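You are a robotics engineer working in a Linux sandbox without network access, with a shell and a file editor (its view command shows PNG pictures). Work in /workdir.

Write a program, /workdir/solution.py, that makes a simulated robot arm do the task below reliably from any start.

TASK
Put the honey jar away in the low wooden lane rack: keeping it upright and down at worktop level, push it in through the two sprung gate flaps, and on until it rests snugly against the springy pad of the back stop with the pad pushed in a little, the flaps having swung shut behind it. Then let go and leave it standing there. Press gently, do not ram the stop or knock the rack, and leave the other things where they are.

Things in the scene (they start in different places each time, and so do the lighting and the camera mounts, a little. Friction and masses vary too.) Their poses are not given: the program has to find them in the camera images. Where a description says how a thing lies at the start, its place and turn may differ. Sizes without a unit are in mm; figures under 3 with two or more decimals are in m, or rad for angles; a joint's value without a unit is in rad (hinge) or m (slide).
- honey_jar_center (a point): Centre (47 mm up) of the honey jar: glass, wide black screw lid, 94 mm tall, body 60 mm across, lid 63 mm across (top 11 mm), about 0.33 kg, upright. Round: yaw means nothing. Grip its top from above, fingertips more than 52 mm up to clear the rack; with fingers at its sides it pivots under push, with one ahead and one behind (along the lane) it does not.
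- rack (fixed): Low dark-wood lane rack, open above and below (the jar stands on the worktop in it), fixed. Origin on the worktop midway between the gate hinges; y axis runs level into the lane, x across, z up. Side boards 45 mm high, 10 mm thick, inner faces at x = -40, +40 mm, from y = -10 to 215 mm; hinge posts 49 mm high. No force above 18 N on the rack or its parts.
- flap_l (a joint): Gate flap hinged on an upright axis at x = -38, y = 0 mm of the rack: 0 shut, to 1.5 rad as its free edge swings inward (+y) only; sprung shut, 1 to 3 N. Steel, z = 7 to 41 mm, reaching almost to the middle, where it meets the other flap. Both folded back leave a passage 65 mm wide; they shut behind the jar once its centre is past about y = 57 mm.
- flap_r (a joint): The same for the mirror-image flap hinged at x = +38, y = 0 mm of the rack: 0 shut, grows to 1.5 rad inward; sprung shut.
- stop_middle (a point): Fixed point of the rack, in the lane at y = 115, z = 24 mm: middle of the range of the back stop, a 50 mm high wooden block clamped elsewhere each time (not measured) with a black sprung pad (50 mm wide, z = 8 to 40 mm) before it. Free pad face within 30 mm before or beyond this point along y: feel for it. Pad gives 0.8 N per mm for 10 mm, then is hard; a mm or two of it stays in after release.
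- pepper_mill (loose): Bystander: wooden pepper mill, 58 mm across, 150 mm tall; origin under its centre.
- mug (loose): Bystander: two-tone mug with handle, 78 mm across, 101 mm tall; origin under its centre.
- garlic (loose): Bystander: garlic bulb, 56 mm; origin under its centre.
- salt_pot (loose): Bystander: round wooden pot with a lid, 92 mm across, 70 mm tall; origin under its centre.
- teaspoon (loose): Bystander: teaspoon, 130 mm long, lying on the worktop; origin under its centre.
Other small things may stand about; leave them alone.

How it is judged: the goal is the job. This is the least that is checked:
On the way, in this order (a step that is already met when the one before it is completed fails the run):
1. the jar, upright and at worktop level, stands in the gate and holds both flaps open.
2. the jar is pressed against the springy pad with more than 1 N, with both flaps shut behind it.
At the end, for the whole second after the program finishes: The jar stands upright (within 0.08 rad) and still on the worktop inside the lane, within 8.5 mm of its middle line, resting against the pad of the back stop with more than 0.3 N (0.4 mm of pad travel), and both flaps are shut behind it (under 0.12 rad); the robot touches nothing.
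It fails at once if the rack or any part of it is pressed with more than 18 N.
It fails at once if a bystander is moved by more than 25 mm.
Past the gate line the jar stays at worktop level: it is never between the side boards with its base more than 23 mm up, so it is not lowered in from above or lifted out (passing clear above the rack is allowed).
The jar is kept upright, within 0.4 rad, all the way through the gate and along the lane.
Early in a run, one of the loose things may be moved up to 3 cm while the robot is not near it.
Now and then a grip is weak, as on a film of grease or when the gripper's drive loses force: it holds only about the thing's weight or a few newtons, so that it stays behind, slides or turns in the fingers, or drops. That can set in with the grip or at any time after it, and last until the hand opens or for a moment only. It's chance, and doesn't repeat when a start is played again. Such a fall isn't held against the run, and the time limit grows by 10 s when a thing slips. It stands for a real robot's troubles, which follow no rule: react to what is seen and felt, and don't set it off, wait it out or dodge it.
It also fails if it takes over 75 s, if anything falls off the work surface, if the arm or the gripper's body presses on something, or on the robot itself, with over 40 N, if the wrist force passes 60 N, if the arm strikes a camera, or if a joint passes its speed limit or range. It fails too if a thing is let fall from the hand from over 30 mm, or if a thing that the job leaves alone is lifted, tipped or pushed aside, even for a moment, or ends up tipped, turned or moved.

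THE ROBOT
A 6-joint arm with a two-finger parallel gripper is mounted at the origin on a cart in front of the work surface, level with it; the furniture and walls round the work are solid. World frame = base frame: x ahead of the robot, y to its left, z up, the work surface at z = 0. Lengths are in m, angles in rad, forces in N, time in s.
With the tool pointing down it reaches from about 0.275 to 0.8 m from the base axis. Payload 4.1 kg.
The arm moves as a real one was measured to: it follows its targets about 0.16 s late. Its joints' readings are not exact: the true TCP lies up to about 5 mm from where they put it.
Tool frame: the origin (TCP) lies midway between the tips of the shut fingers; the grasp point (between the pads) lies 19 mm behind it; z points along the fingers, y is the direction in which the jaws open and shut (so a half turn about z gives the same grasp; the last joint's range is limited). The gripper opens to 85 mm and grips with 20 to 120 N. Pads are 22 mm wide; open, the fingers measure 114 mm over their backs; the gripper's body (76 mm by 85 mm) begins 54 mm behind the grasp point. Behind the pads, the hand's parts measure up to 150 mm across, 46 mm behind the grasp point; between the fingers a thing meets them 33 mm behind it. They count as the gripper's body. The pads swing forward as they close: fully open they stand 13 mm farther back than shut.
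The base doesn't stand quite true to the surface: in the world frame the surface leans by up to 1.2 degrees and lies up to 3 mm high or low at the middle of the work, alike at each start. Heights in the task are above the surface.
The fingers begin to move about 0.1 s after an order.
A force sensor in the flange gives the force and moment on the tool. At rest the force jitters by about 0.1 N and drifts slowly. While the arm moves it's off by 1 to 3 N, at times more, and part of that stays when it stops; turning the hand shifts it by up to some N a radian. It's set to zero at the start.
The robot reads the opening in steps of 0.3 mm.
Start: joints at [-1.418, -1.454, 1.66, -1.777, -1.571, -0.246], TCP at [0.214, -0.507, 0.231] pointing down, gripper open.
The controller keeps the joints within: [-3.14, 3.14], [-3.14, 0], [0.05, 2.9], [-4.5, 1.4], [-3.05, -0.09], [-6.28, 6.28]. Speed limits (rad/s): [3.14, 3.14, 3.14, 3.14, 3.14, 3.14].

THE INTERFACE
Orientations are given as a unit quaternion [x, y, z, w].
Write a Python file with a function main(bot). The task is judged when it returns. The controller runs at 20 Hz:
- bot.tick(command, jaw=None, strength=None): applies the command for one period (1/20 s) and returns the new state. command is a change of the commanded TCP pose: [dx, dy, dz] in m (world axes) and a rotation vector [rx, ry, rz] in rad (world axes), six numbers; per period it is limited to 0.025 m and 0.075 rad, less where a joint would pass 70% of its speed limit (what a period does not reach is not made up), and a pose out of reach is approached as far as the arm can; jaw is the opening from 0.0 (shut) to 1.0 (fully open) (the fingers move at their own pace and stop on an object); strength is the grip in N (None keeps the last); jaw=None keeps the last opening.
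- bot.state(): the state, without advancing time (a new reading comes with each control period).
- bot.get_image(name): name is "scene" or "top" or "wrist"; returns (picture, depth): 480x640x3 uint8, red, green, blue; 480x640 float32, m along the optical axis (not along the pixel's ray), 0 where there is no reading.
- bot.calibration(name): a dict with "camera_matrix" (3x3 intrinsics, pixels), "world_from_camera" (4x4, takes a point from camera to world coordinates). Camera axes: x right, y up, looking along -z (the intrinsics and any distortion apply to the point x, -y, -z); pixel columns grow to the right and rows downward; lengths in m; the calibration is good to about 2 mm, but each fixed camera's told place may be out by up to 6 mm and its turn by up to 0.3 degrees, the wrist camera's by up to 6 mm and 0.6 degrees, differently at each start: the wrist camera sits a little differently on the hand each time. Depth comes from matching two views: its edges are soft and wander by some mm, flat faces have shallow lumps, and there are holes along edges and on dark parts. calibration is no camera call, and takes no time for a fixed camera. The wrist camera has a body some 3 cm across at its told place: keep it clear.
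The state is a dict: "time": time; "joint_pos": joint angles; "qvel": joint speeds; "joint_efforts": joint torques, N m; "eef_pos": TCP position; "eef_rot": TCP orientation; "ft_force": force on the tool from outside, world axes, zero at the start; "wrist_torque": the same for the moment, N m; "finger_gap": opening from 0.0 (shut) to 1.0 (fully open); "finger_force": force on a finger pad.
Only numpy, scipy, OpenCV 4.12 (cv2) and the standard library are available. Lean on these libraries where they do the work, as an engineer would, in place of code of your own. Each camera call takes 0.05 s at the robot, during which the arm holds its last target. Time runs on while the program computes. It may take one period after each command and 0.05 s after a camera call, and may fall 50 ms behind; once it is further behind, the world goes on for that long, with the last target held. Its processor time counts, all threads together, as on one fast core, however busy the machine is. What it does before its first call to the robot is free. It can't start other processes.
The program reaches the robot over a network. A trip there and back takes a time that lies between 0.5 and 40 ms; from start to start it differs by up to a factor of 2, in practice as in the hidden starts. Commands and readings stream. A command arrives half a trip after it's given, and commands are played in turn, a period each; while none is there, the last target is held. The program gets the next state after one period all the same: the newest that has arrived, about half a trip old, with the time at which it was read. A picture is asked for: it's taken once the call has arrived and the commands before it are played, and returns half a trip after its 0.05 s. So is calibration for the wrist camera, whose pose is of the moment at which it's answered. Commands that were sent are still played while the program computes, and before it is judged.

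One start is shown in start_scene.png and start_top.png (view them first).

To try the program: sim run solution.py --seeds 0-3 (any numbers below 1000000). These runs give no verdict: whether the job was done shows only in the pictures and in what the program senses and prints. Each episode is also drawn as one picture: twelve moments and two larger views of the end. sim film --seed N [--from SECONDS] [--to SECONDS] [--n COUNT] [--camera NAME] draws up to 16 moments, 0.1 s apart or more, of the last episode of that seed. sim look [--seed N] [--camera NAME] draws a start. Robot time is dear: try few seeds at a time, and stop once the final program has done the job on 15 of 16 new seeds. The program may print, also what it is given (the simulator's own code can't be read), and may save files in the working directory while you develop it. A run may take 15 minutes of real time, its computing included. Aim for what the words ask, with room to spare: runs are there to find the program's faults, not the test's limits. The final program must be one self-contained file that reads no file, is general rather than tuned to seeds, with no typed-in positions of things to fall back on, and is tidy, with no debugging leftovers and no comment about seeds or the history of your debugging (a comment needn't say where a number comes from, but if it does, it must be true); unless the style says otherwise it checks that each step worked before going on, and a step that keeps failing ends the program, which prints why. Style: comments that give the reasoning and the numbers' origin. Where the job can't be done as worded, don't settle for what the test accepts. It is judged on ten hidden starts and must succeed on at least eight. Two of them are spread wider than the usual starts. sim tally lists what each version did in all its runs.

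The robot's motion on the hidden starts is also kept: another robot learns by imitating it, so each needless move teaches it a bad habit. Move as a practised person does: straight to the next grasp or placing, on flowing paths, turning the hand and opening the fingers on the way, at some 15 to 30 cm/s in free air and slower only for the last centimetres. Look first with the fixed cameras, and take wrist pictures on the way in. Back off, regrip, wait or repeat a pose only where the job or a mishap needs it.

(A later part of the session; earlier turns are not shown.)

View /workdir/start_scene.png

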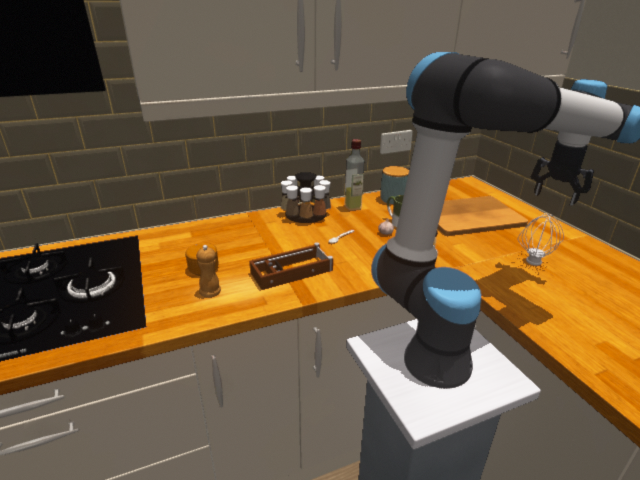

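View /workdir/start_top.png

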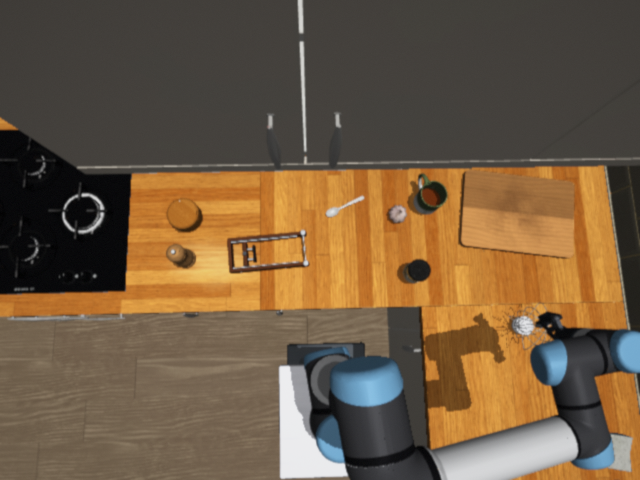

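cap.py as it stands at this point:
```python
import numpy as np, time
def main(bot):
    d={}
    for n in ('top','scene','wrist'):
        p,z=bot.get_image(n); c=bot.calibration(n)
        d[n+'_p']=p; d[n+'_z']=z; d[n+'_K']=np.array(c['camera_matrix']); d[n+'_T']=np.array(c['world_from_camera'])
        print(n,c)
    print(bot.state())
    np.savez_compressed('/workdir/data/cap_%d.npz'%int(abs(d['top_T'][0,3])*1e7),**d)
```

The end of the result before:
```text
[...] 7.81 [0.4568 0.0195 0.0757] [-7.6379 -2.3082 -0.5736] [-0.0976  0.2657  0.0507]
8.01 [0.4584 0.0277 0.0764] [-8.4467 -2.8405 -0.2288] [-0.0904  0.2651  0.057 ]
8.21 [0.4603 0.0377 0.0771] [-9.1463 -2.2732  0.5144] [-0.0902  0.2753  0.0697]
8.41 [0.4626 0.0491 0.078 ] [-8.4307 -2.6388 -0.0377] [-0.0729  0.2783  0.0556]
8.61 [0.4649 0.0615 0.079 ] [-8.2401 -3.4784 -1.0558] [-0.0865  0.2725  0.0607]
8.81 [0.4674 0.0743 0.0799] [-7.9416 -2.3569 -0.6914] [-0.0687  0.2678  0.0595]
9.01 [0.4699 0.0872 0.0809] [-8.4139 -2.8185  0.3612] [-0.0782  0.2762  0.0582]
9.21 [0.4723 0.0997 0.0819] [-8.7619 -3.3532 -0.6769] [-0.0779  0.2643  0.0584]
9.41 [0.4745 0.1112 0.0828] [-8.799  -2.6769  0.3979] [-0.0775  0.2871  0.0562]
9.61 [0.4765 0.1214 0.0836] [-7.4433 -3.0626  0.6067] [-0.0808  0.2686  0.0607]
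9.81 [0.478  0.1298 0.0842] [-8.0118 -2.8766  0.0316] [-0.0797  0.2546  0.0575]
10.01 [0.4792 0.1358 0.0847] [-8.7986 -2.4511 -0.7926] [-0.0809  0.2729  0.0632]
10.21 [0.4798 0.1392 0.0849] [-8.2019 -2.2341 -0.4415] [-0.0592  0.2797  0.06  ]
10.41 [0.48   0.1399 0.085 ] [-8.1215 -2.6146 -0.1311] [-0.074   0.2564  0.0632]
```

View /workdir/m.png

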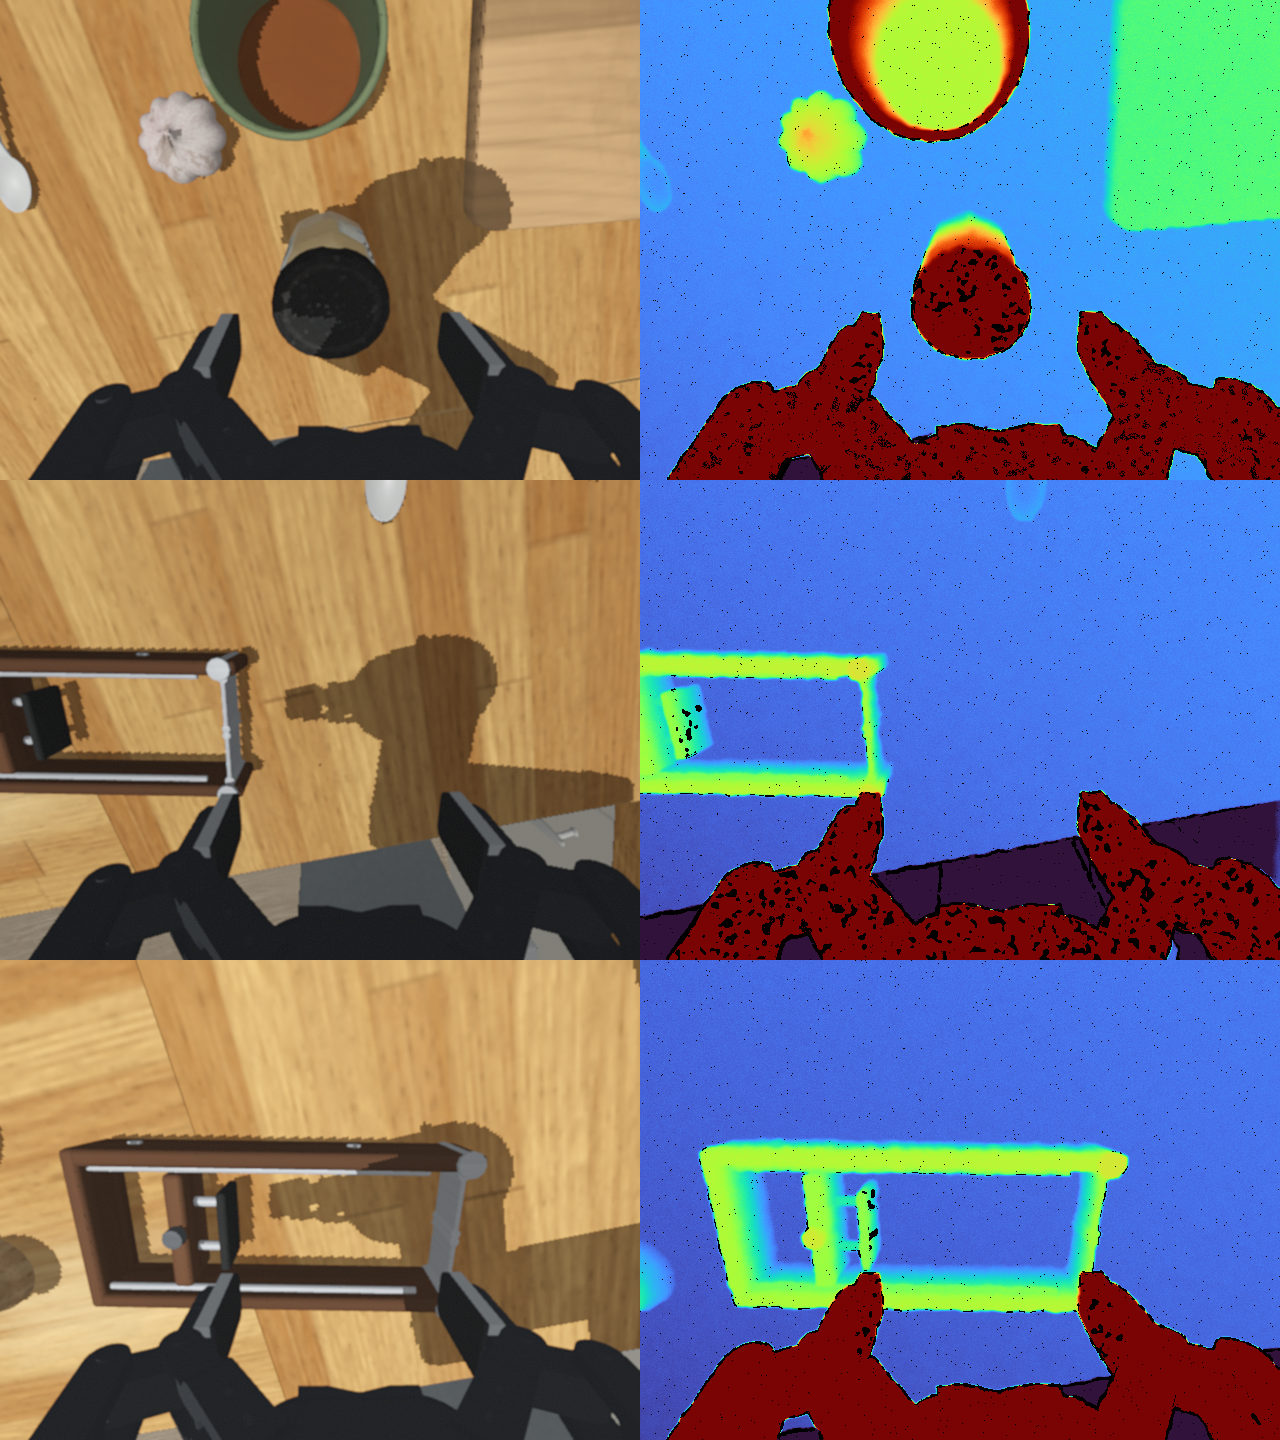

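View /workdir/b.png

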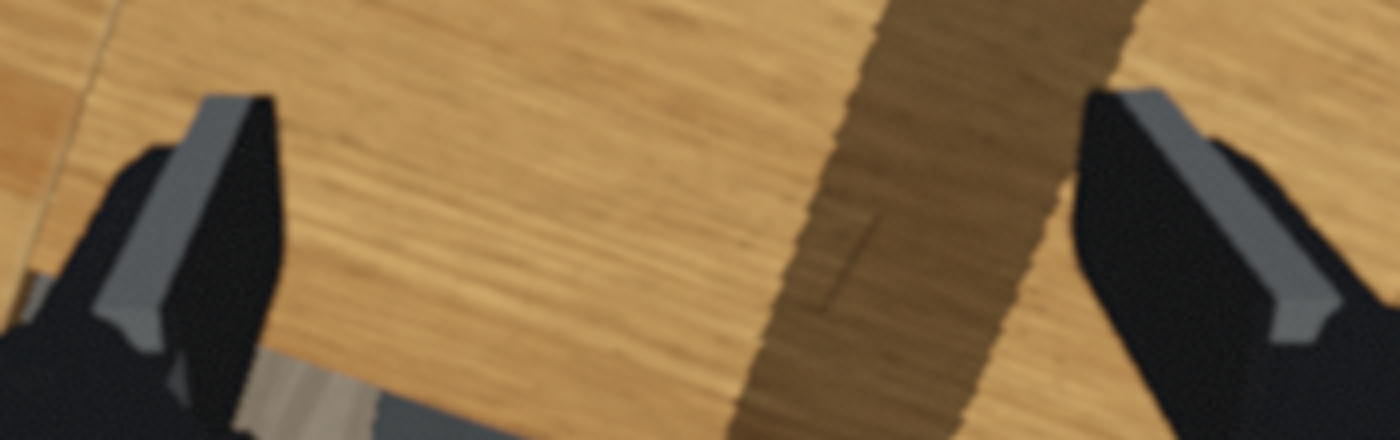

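```bash
cd /workdir; cat > a2.py <<'E'
exec(open('a1.py').read().split('rows=[]')[0])
def grid(img,x0,y1,s,step):
    for k in range(-400,400,step):
        u=int((k/1000-x0)/s); v=int((y1-k/1000)/s)
        cv2.line(img,(u,0),(u,8),(0,0,255));cv2.line(img,(0,v),(8,v),(0,0,255))
        if k%(2*step)==0: cv2.putText(img,str(k),(u-8,20),0,.35,(0,255,255));cv2.putText(img,str(k),(10,v+4),0,.35,(0,255,255))
i=d['im'][8];T=pose(i['after'])@X;P=cloud(i['z'],K,T);w,_=plane(P,i['z'])
h=P[...,2]-(w[0]*(P[...,0]-.45)+w[1]*P[...,1]+w[2])
m=(h>.04)&(h<.055)&(i['z']>0)&(P[...,1]<.32)
r=cv2.minAreaRect((P[m][:,:2]*1000).astype(np.float32));print(r)
a=np.radians(r[2]); a=(a+np.pi/4)%(np.pi/2)-np.pi/4
ex=np.array([np.cos(a),np.sin(a)]);ey=np.array([-ex[1],ex[0]]);o=np.array(r[0])/1000-.1025*ey
print(o,a)
s=.00025
rows=[]
for k in (8,7,6):
  i=d['im'][k];T=pose(i['after'])@X;P=cloud(i['z'],K,T);w,_=plane(P,i['z'])
  h=P[...,2]-(w[0]*(P[...,0]-.45)+w[1]*P[...,1]+w[2])
  xx,yy=np.meshgrid(np.arange(.07,-.07,-s),np.arange(-.03,.24,s),indexing='ij')
  W=o+xx[...,None]*ex+yy[...,None]*ey; W=np.dstack([W,w[0]*(W[...,0]-.45)+w[1]*W[...,1]+w[2]+.045])
  C=(W-T[:3,3])@T[:3,:3];u=K[0,2]+K[0,0]*C[...,0]/-C[...,2];v=K[1,2]-K[1,1]*C[...,1]/-C[...,2]
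  img=cv2.remap(i['p'][...,::-1].copy(),u.astype('f'),v.astype('f'),cv2.INTER_CUBIC);grid(img,-.03,.07,s,10)
  sc=np.zeros((560,800,3),np.uint8);L=np.dstack([(P[...,:2]-o)@ex,(P[...,:2]-o)@ey,h])
  m=(i['z']>0)&(L[...,1]>.02)&(L[...,1]<.11)
  uu=((L[m][:,0]+.07)/s).astype(int);vv=((.06-L[m][:,2])/s).astype(int);ok=(uu>=0)&(uu<560)&(vv>=0)&(vv<280);sc[vv[ok],uu[ok]]=np.clip(i['p'][m][ok][:,::-1]*1.5,0,255)
  for x in(-.05,-.04,.04,.05): cv2.line(sc,(int((x+.07)/s),0),(int((x+.07)/s),280),(0,120,0))
  m=(i['z']>0)&(abs(L[...,0])<.02)
  uu=((L[m][:,1]+.01)/s).astype(int);vv=((.06-L[m][:,2])/s).astype(int);ok=(uu>=0)&(uu<800)&(vv>=0)&(vv<280);sc[vv[ok]+280,uu[ok]]=np.clip(i['p'][m][ok][:,::-1]*1.5+50,0,255)
  rows.append(np.hstack([img,sc]))
cv2.imwrite('m.png',np.vstack(rows))
i=d['im'][1];P=cloud(i['z'],K,X);m=(i['z']>0)&(i['z']<.2)
sc=np.zeros((500,1600,3),np.uint8);Q=P[m];c=np.clip(i['p'][m][:,::-1]*2.+40,0,255)
for off,(a,b) in((0,(1,2)),(800,(1,0))):
  uu=((Q[:,a]+.1)/s).astype(int);vv=((.04-Q[:,b])/s).astype(int);ok=(uu>=0)&(uu<800)&(vv>=0)&(vv<500);sc[vv[ok],uu[ok]+off]=c[ok]
  t=sc[:,off:off+800].copy();grid(t,-.1,.04,s,10);sc[:,off:off+800]=t
cv2.imwrite('b.png',sc)
E
python3 a2.py | tail -2
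```

View /workdir/m.png

View /workdir/b.png

```text
((445.9437561035156, 148.87220764160156), (299.4771728515625, 167.97047424316406), 75.75357818603516)
[0.4207 0.0495] -0.24864696728162983
```

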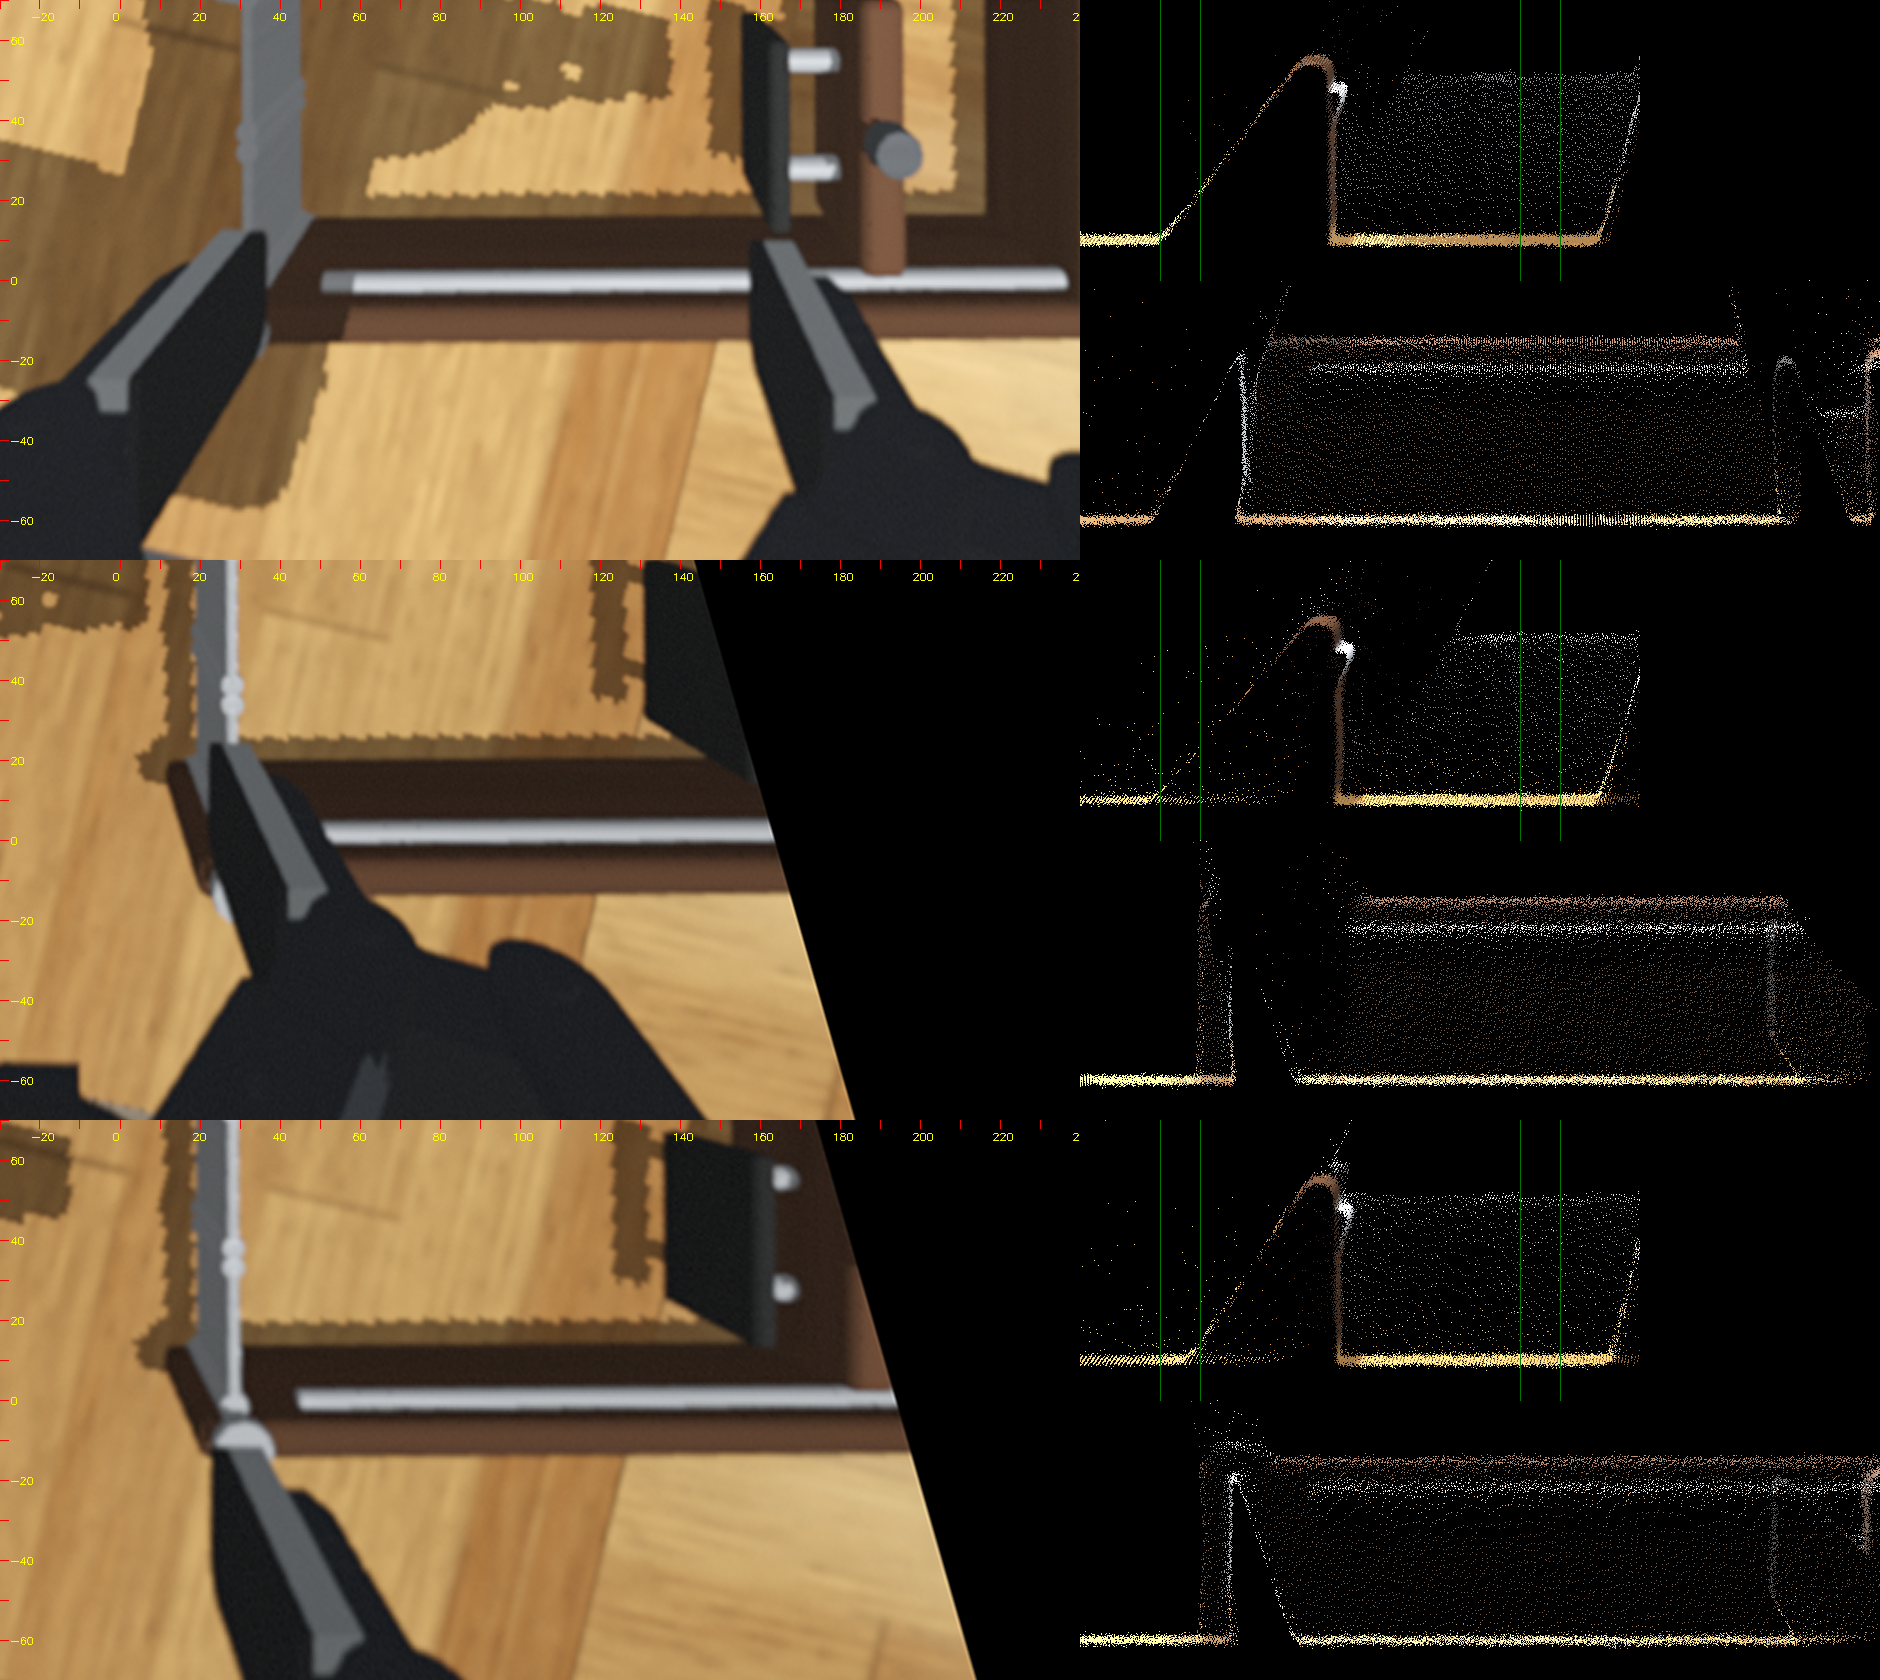

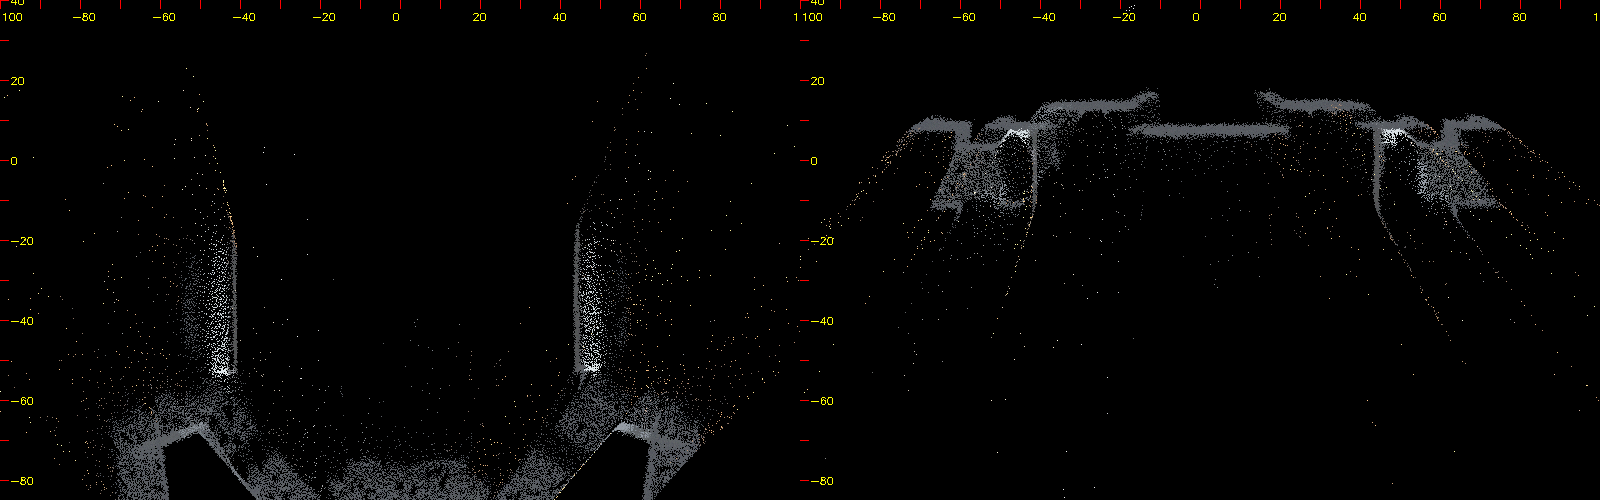

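```bash
cd /workdir; sim run cap.py --seeds 1-6 | grep -c ran; cat > p1.py <<'E'
import numpy as np, cv2
from scipy.spatial.transform import Rotation as Rot
from scipy.optimize import least_squares
JAR_H=.094; LID_R=.0315
def apply(T,p): return p@T[:3,:3].T+T[:3,3]
class View:
    def __init__(s,rgb,depth,K,T):
        s.rgb,s.depth,s.K,s.T=rgb,depth,K,T
    def points(s,step=1):
        z=s.depth[::step,::step]; v,u=np.nonzero(z); z=z[v,u]; K=s.K
        return apply(s.T,np.c_[(u*step-K[0,2])/K[0,0]*z,(K[1,2]-v*step)/K[1,1]*z,-z])
    def plan(s,x,y,z):
        c=apply(np.linalg.inv(s.T),np.dstack(np.broadcast_arrays(x,y,z)));K=s.K
        u=(K[0,2]-K[0,0]*c[...,0]/c[...,2]).astype('f');v=(K[1,2]+K[1,1]*c[...,1]/c[...,2]).astype('f')
        d=cv2.remap(s.depth,u,v,cv2.INTER_NEAREST)
        h=s.T[2,3]+(z-s.T[2,3])*d/-c[...,2]
        return cv2.remap(s.rgb,u,v,cv2.INTER_LINEAR),np.where(d>0,h,np.nan)
def fit_plane(p,bands):
    w=np.zeros(3);A=np.c_[p[:,:2],np.ones(len(p))]
    for b in bands:
        m=abs(A@w-p[:,2])<b; w=np.linalg.lstsq(A[m],p[m,2],rcond=None)[0]
    return w
E
cat > a3.py <<'E'
from p1 import *
import glob,time
np.set_printoptions(precision=4,suppress=True)
rows=[]
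for f in sorted(glob.glob('data/cap*')):
    d=np.load(f);v=View(d['top_p'],d['top_z'],d['top_K'],d['top_T'])
    p=v.points(3);q=p[(p[:,0]>.3)&(np.hypot(p[:,0],p[:,1])<.8)];w=fit_plane(q,(.025,.01,.005,.004))
    hi=p[(p[:,2]>.3)&(p[:,2]<.7)&(p[:,0]>.4)&(abs(p[:,1])<.5)]
    wv=View(d['wrist_p'],d['wrist_z'],d['wrist_K'],d['wrist_T']);pw=wv.points();pw=pw[(pw[:,2]<.225)&(pw[:,2]>.05)&(np.hypot(pw[:,0]-.28,pw[:,1]+.51)<.06)]
    print(f,w,np.percentile(hi[:,0],[.1,1,5,50]),np.percentile(hi[:,2],[.1,1,5]),np.percentile(pw,[1,50,95,99],axis=0).T)
    x,y=np.meshgrid(np.arange(.75,.27,-.002),np.arange(.6,-.55,-.002),indexing='ij')
    c,h=v.plan(x,y,w[0]*x+w[1]*y+w[2]+.0);h=h-(w[0]*x+w[1]*y+w[2])
    hh=cv2.applyColorMap(np.clip(np.nan_to_num(h)/.12*255,0,255).astype(np.uint8),cv2.COLORMAP_TURBO);hh[np.isnan(h)]=255
    sat=cv2.cvtColor(c,cv2.COLOR_RGB2HSV)[...,1]
    rows.append(np.hstack([c[...,::-1],hh,np.dstack([sat]*3)]))
cv2.imwrite('m.png',np.vstack(rows))
E
python3 a3.py
```

View /workdir/m.png

```text
6
data/cap_2694174.npz [ 0.0041 -0.0183 -0.0057] [0.5412 0.5453 0.5734 0.5767] [0.4089 0.4472 0.4803] [[ 0.2271  0.2525  0.2913  0.298 ]
 [-0.5668 -0.5424 -0.4954 -0.476 ]
 [ 0.0505  0.1188  0.1732  0.2183]]
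data/cap_2771928.npz [ 0.0068 -0.0201 -0.0033] [0.542  0.5468 0.5745 0.5773] [0.3241 0.4445 0.4853] [[ 0.2253  0.2557  0.292   0.3005]
 [-0.5666 -0.5424 -0.4954 -0.4736]
 [ 0.0507  0.0846  0.1728  0.184 ]]
data/cap_2790700.npz [ 0.0084 -0.0167 -0.0071] [0.5473 0.5513 0.5794 0.5819] [0.4324 0.4585 0.4852] [[ 0.2241  0.249   0.2883  0.2966]
 [-0.5641 -0.5373 -0.499  -0.4769]
 [ 0.0503  0.0902  0.1702  0.1795]]
data/cap_2929232.npz [ 0.0034 -0.0145 -0.0049] [0.5384 0.542  0.5711 0.574 ] [0.3357 0.4503 0.4833] [[ 0.2233  0.2565  0.2959  0.3037]
 [-0.5646 -0.5405 -0.5005 -0.4733]
 [ 0.0503  0.0791  0.1699  0.1796]]
data/cap_2931280.npz [ 0.0038 -0.0178  0.0026] [0.5453 0.5491 0.5771 0.5805] [0.4232 0.4619 0.4879] [[ 0.2246  0.2533  0.2908  0.2986]
 [-0.5654 -0.5392 -0.4944 -0.4755]
 [ 0.0503  0.0772  0.169   0.1815]]
data/cap_2943422.npz [ 0.0024 -0.0226 -0.0038] [0.5426 0.5462 0.5765 0.5792] [0.3255 0.4395 0.4832] [[ 0.2238  0.2553  0.2906  0.2981]
 [-0.5661 -0.5425 -0.4993 -0.4787]
 [ 0.0506  0.0845  0.172   0.1816]]
data/cap_2951279.npz [ 0.0036 -0.0177 -0.0049] [0.537  0.5415 0.5687 0.5724] [0.3989 0.4495 0.4806] [[ 0.2239  0.2525  0.2927  0.3002]
 [-0.5646 -0.5387 -0.4989 -0.4699]
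 [ 0.0503  0.1208  0.168   0.2126]]
```

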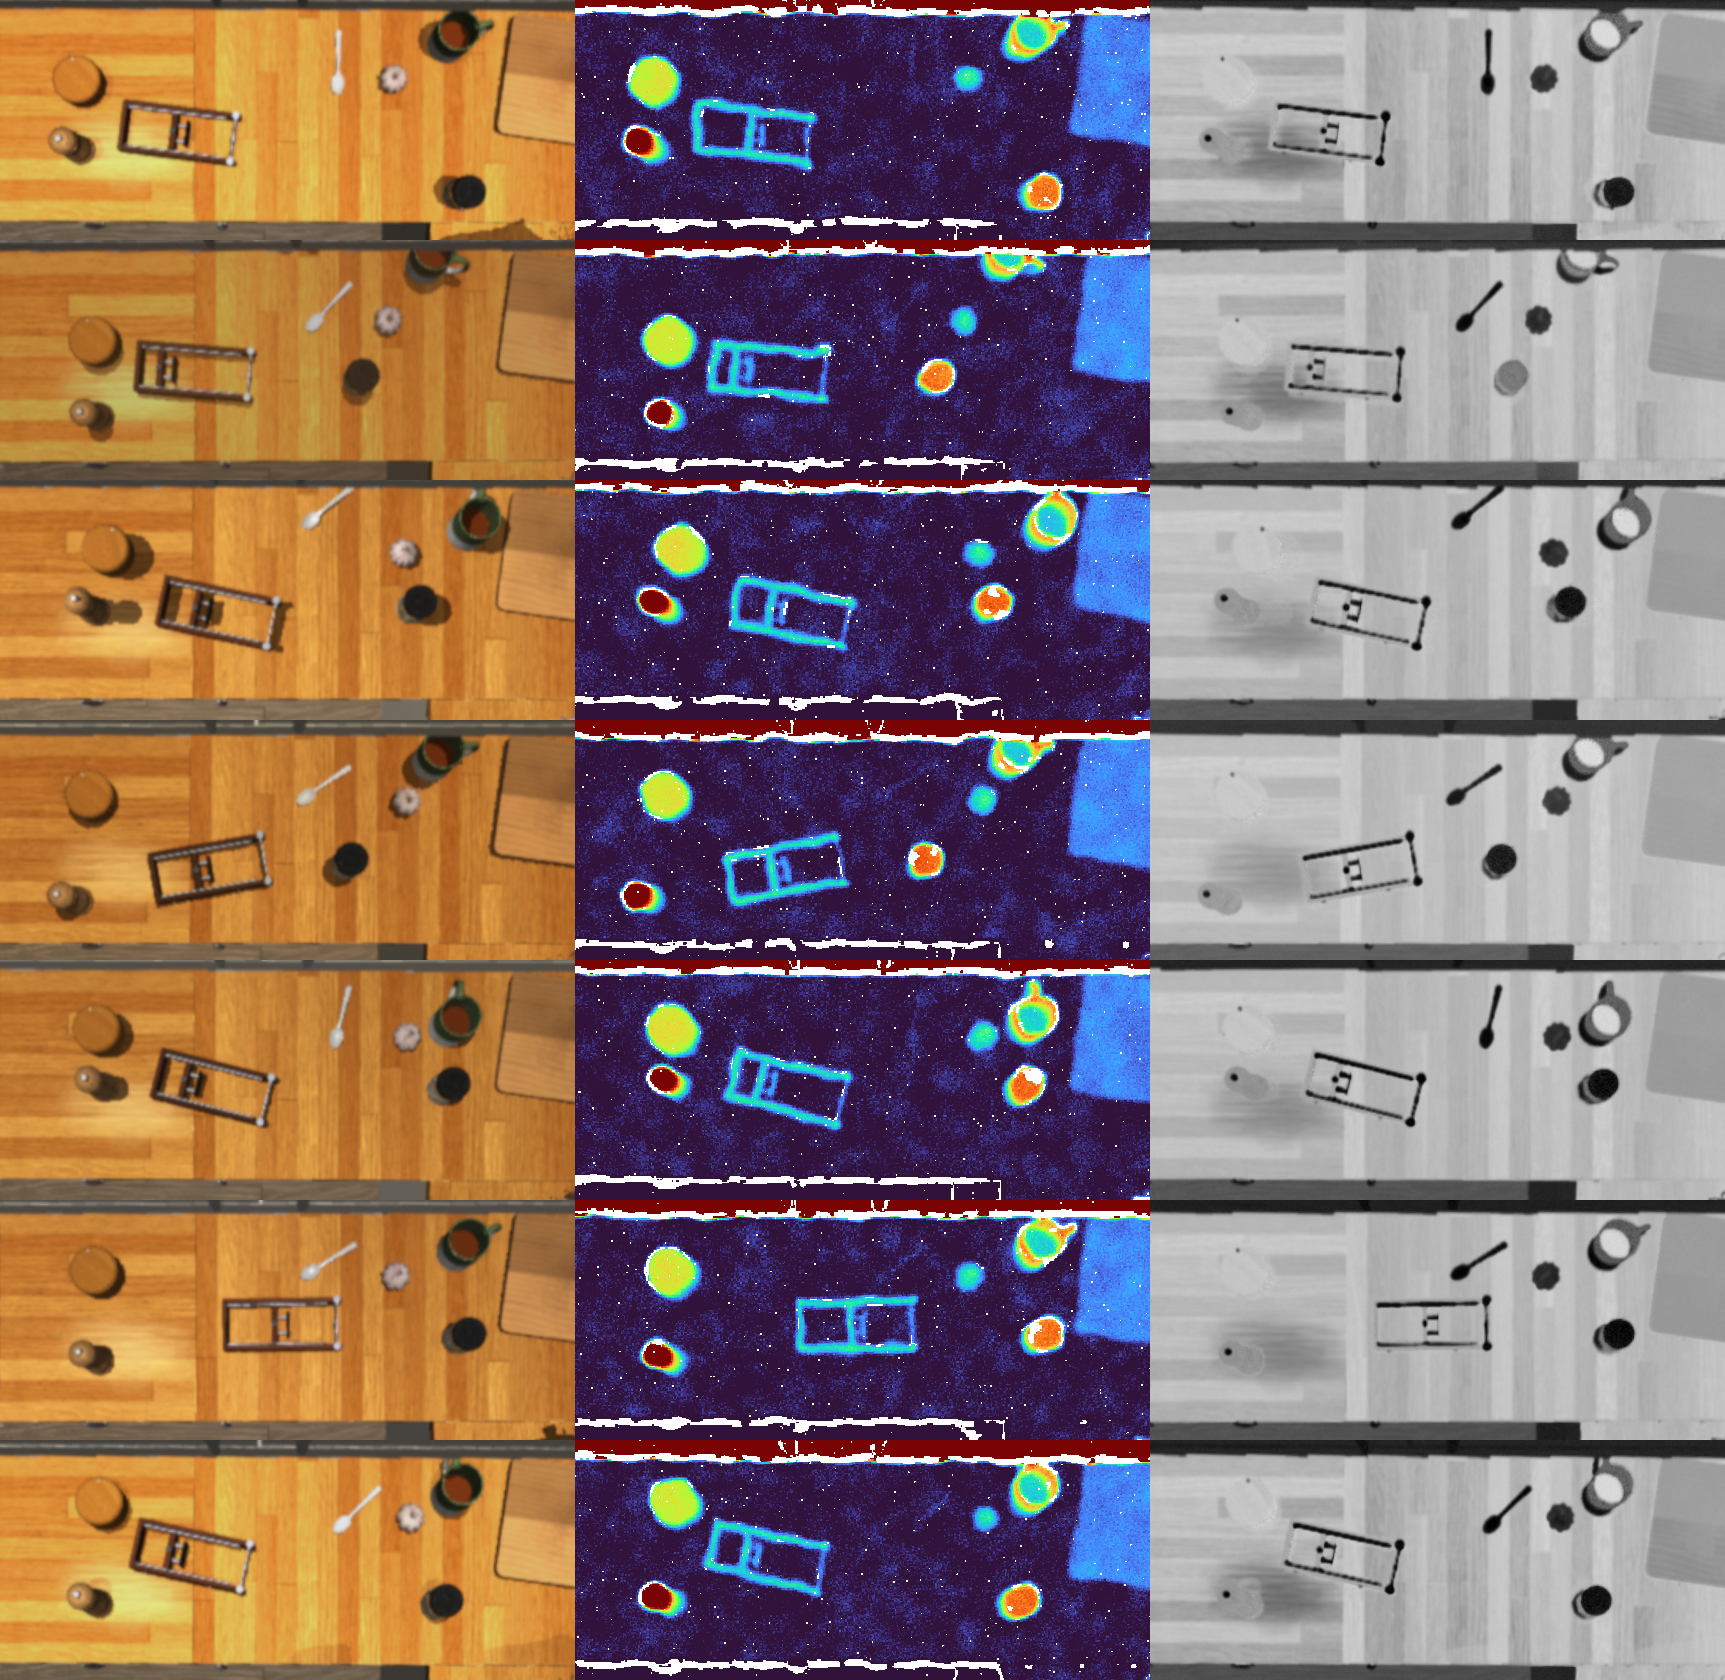

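```bash
cd /workdir; cat > core.py <<'E'
import cv2
import numpy as np
from scipy.spatial.transform import Rotation as Rot

cv2.setNumThreads(1)
DT = 0.05
JAR_H, JAR_R, LID_R = 0.094, 0.030, 0.0315
BOARD_H, LANE_HALF = 0.045, 0.040
GRASP_Z = 0.056

class Abort(Exception):
    pass

def pose(rot, pos):
    T = np.eye(4)
    T[:3, :3], T[:3, 3] = rot.as_matrix(), pos
    return T

def apply(T, p):
    return np.asarray(p) @ T[:3, :3].T + T[:3, 3]

def smooth(u):
    u = np.clip(u, 0.0, 1.0)
    return u * u * (3 - 2 * u)

def bezier(*ctrl):
    u = np.linspace(0, 1, 120)[:, None]
    pts = [np.asarray(c, float) for c in ctrl]
    while len(pts) > 1:
        pts = [a + u * (b - a) for a, b in zip(pts, pts[1:])]
    return pts[0]

def fit_plane(p, bands):
    A = np.c_[p[:, :2], np.ones(len(p))]
    w = np.zeros(3)
    for band in bands:
        near = np.abs(A @ w - p[:, 2]) < band
        w = np.linalg.lstsq(A[near], p[near, 2], rcond=None)[0]
    return w

class View:
    def __init__(self, rgb, depth, K, T):
        self.rgb, self.depth, self.K, self.T = rgb, depth, K, T

    def points(self, step):
        z = self.depth[::step, ::step]
        v, u = np.nonzero(z)
        z, K = z[v, u], self.K
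        cam = np.c_[(u * step - K[0, 2]) / K[0, 0] * z, (K[1, 2] - v * step) / K[1, 1] * z, -z]
        return apply(self.T, cam)

    def plan(self, x, y, z):
        c = apply(np.linalg.inv(self.T), np.dstack(np.broadcast_arrays(x, y, z)))
        u = (self.K[0, 2] - self.K[0, 0] * c[..., 0] / c[..., 2]).astype(np.float32)
        v = (self.K[1, 2] + self.K[1, 1] * c[..., 1] / c[..., 2]).astype(np.float32)
        d = cv2.remap(self.depth, u, v, cv2.INTER_NEAREST)
        height = self.T[2, 3] + (z - self.T[2, 3]) * d / -c[..., 2]
        colour = cv2.remap(self.rgb, u, v, cv2.INTER_LINEAR, borderValue=(255, 255, 255))
        return cv2.cvtColor(colour, cv2.COLOR_RGB2HSV), np.where(d > 0, height, np.nan)

def grid(x0, x1, y0, y1, cell):
    return np.meshgrid(np.arange(x0, x1, cell), np.arange(y0, y1, cell), indexing="ij")

def best_match(image, kernel):
    _, score, _, (j, i) = cv2.minMaxLoc(cv2.filter2D(image.astype(np.float32), -1, kernel.astype(np.float32), borderType=cv2.BORDER_CONSTANT))
    return score, (i, j)

def find_lid(view, x, y, floor, tol):
    cell = x[1, 0] - x[0, 0]
    hsv, h = view.plan(x, y, floor + JAR_H)
    dark = hsv[..., 2] < 110
    lid = dark & (np.isnan(h) | (np.abs(h - floor - JAR_H) < tol))
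    n = int(0.044 / cell)
    r = np.hypot(*np.mgrid[-n:n + 1, -n:n + 1]) * cell
    disc, ring = r < LID_R, (r >= LID_R) & (r < 0.044)
    score, at = best_match(lid, disc / disc.sum() - ring / ring.sum())
    return np.array([x[at], y[at]]), score

def find_rack(view):
    cell = 0.004
    x, y = grid(0.2, 0.8, -0.6, 0.6, cell)
    _, h = view.plan(x, y, BOARD_H)
    raised = (h > 0.02) & (h < 0.06)
    kx, ky = np.mgrid[-34:35, -34:35] * cell
    def match(yaw):
        a = np.abs(kx * np.cos(yaw) + ky * np.sin(yaw))
        b = ky * np.cos(yaw) - kx * np.sin(yaw) + 0.1025
        wood = (a < 0.05) & (b > -0.01) & (b < 0.215) & ((a > 0.04) | (b > 0.205))
        bare = ((a < 0.03) & (b > 0.012) & (b < 0.075)) | ((a > 0.056) & (a < 0.066) & (b > 0) & (b < 0.2))
        return best_match(raised, wood / wood.sum() - bare / bare.sum()) + (yaw,)
    score, at, yaw = max(map(match, np.radians(np.arange(-180, 180, 5))))
    score, at, yaw = max(map(match, yaw + np.radians(np.arange(-4, 4.1, 0.5))))
    turn = Rot.from_euler("z", yaw)
    return pose(turn, np.array([x[at], y[at], 0]) - turn.apply([0, 0.1025, 0])), score

def mode(values, width):
    if len(values) == 0:
        return np.nan, 0
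    v = np.sort(values)
    count = np.searchsorted(v, v + width) - np.arange(len(v))
    i = np.argmax(count)
    return np.median(v[i:i + count[i]]), count[i]

def finger_offset(view):
    p = view.points(1)
    p = p[(p[:, 2] > -0.043) & (p[:, 2] < -0.025) & (np.abs(p[:, 0]) < 0.025) & (np.abs(p[:, 1]) < 0.07)]
    faces, sides = [], []
    for sign in (-1, 1):
        q = p[p[:, 1] * sign > 0.025]
        face, _ = mode(q[:, 1], 0.001)
        out = (q[:, 1] - face) * sign
        faces.append(face)
        sides.append(mode(q[(out > 0.0015) & (out < 0.0055), 0], 0.0015)[0])
    print(faces, sides)
    return np.array([np.mean(sides) - 0.011, np.mean(faces), 0.0])

def surface(view):
    p = view.points(4)
    w = fit_plane(p[(p[:, 0] > 0.3) & (np.hypot(p[:, 0], p[:, 1]) < 0.8)], (0.025, 0.01, 0.005, 0.004))
    return pose(Rot.from_rotvec([w[1], -w[0], 0]), [0, 0, w[2]])
E
cat > a4.py <<'E'
from core import *
import glob,time
np.set_printoptions(precision=4,suppress=True)
X=pose(Rot.from_quat([ 8.33158364e-01, -5.53034484e-01, -1.21251654e-07,  2.59451651e-06]),[ 0.21357343, -0.50682161,  0.23130766])
for f in sorted(glob.glob('data/cap*')):
    d=np.load(f);v=View(d['top_p'],d['top_z'],d['top_K'],d['top_T']);t=time.time()
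    S=surface(v);v.T=np.linalg.inv(S)@v.T
    j=find_lid(v,*grid(.2,.8,-.6,.6,.002),0,.015);t1=time.time();r,s=find_rack(v)
    print(f,j,r[:2,3],np.degrees(np.arctan2(r[1,0],r[0,0])),s,t1-t,time.time()-t1)
    print(finger_offset(View(d['wrist_p'],d['wrist_z'],d['wrist_K'],np.linalg.inv(X)@d['wrist_T'])))
E
python3 a4.py
```

```text
data/cap_2694174.npz (array([ 0.36, -0.31]), 0.87730473279953) [0.4675 0.1383] -7.0 0.939577043056488 0.02884531021118164 0.22811102867126465
[np.float64(-0.042051090830532205), np.float64(0.043760241536050654)] [np.float64(0.014733114368395556), np.float64(0.014279307429483072)]
[0.0035 0.0009 0.    ]
data/cap_2771928.npz (array([ 0.466, -0.114]), 0.8652915358543396) [0.4742 0.106 ] -5.5 0.918674647808075 0.019552946090698242 0.2327861785888672
[np.float64(-0.04154568941281374), np.float64(0.04379269805522794)] [np.float64(0.010665017662231907), np.float64(0.01089499472980248)]
[-0.0002  0.0011  0.    ]
data/cap_2790700.npz (array([ 0.492, -0.22 ]), 0.8527048230171204) [0.4596 0.0676] -11.5 0.8909090757369995 0.01944756507873535 0.22534584999084473
[np.float64(-0.042521889340073664), np.float64(0.0426695415325975)] [np.float64(0.006685644456099683), np.float64(0.006086081665354549)]
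[-0.0046  0.0001  0.    ]
data/cap_2929232.npz (array([ 0.46, -0.09]), 0.8294705748558044) [0.4676 0.0754] 10.999999999999998 0.9462686777114868 0.019797325134277344 0.227583646774292
[np.float64(-0.047332123808190366), np.float64(0.03797266623611679)] [np.float64(0.008393809384552371), np.float64(0.008718934427679327)]
[-0.0024 -0.0047  0.    ]
data/cap_2931280.npz (array([ 0.488, -0.278]), 0.8180204629898071) [0.4641 0.0723] -13.5 0.9757575392723083 0.018105506896972656 0.23700356483459473
[np.float64(-0.04128909506892978), np.float64(0.04422859173032341)] [np.float64(0.007424815663976084), np.float64(0.007750652025908182)]
[-0.0034  0.0015  0.    ]
data/cap_2943422.npz (array([ 0.47 , -0.312]), 0.8961043953895569) [ 0.4938 -0.0625] 1.0 0.9639911651611328 0.020301103591918945 0.1995851993560791
[np.float64(-0.04303382002973047), np.float64(0.042355139108551806)] [np.float64(0.01109398613294442), np.float64(0.011180379774175409)]
[ 0.0001 -0.0003  0.    ]
data/cap_2951279.npz (array([ 0.42 , -0.268]), 0.86507648229599) [0.4849 0.1081] -13.0 0.8814589977264404 0.018140077590942383 0.23074674606323242
[np.float64(-0.04339046054722735), np.float64(0.04215430082040285)] [np.float64(0.011603232394971123), np.float64(0.011878167432551573)]
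[ 0.0007 -0.0006  0.    ]
```

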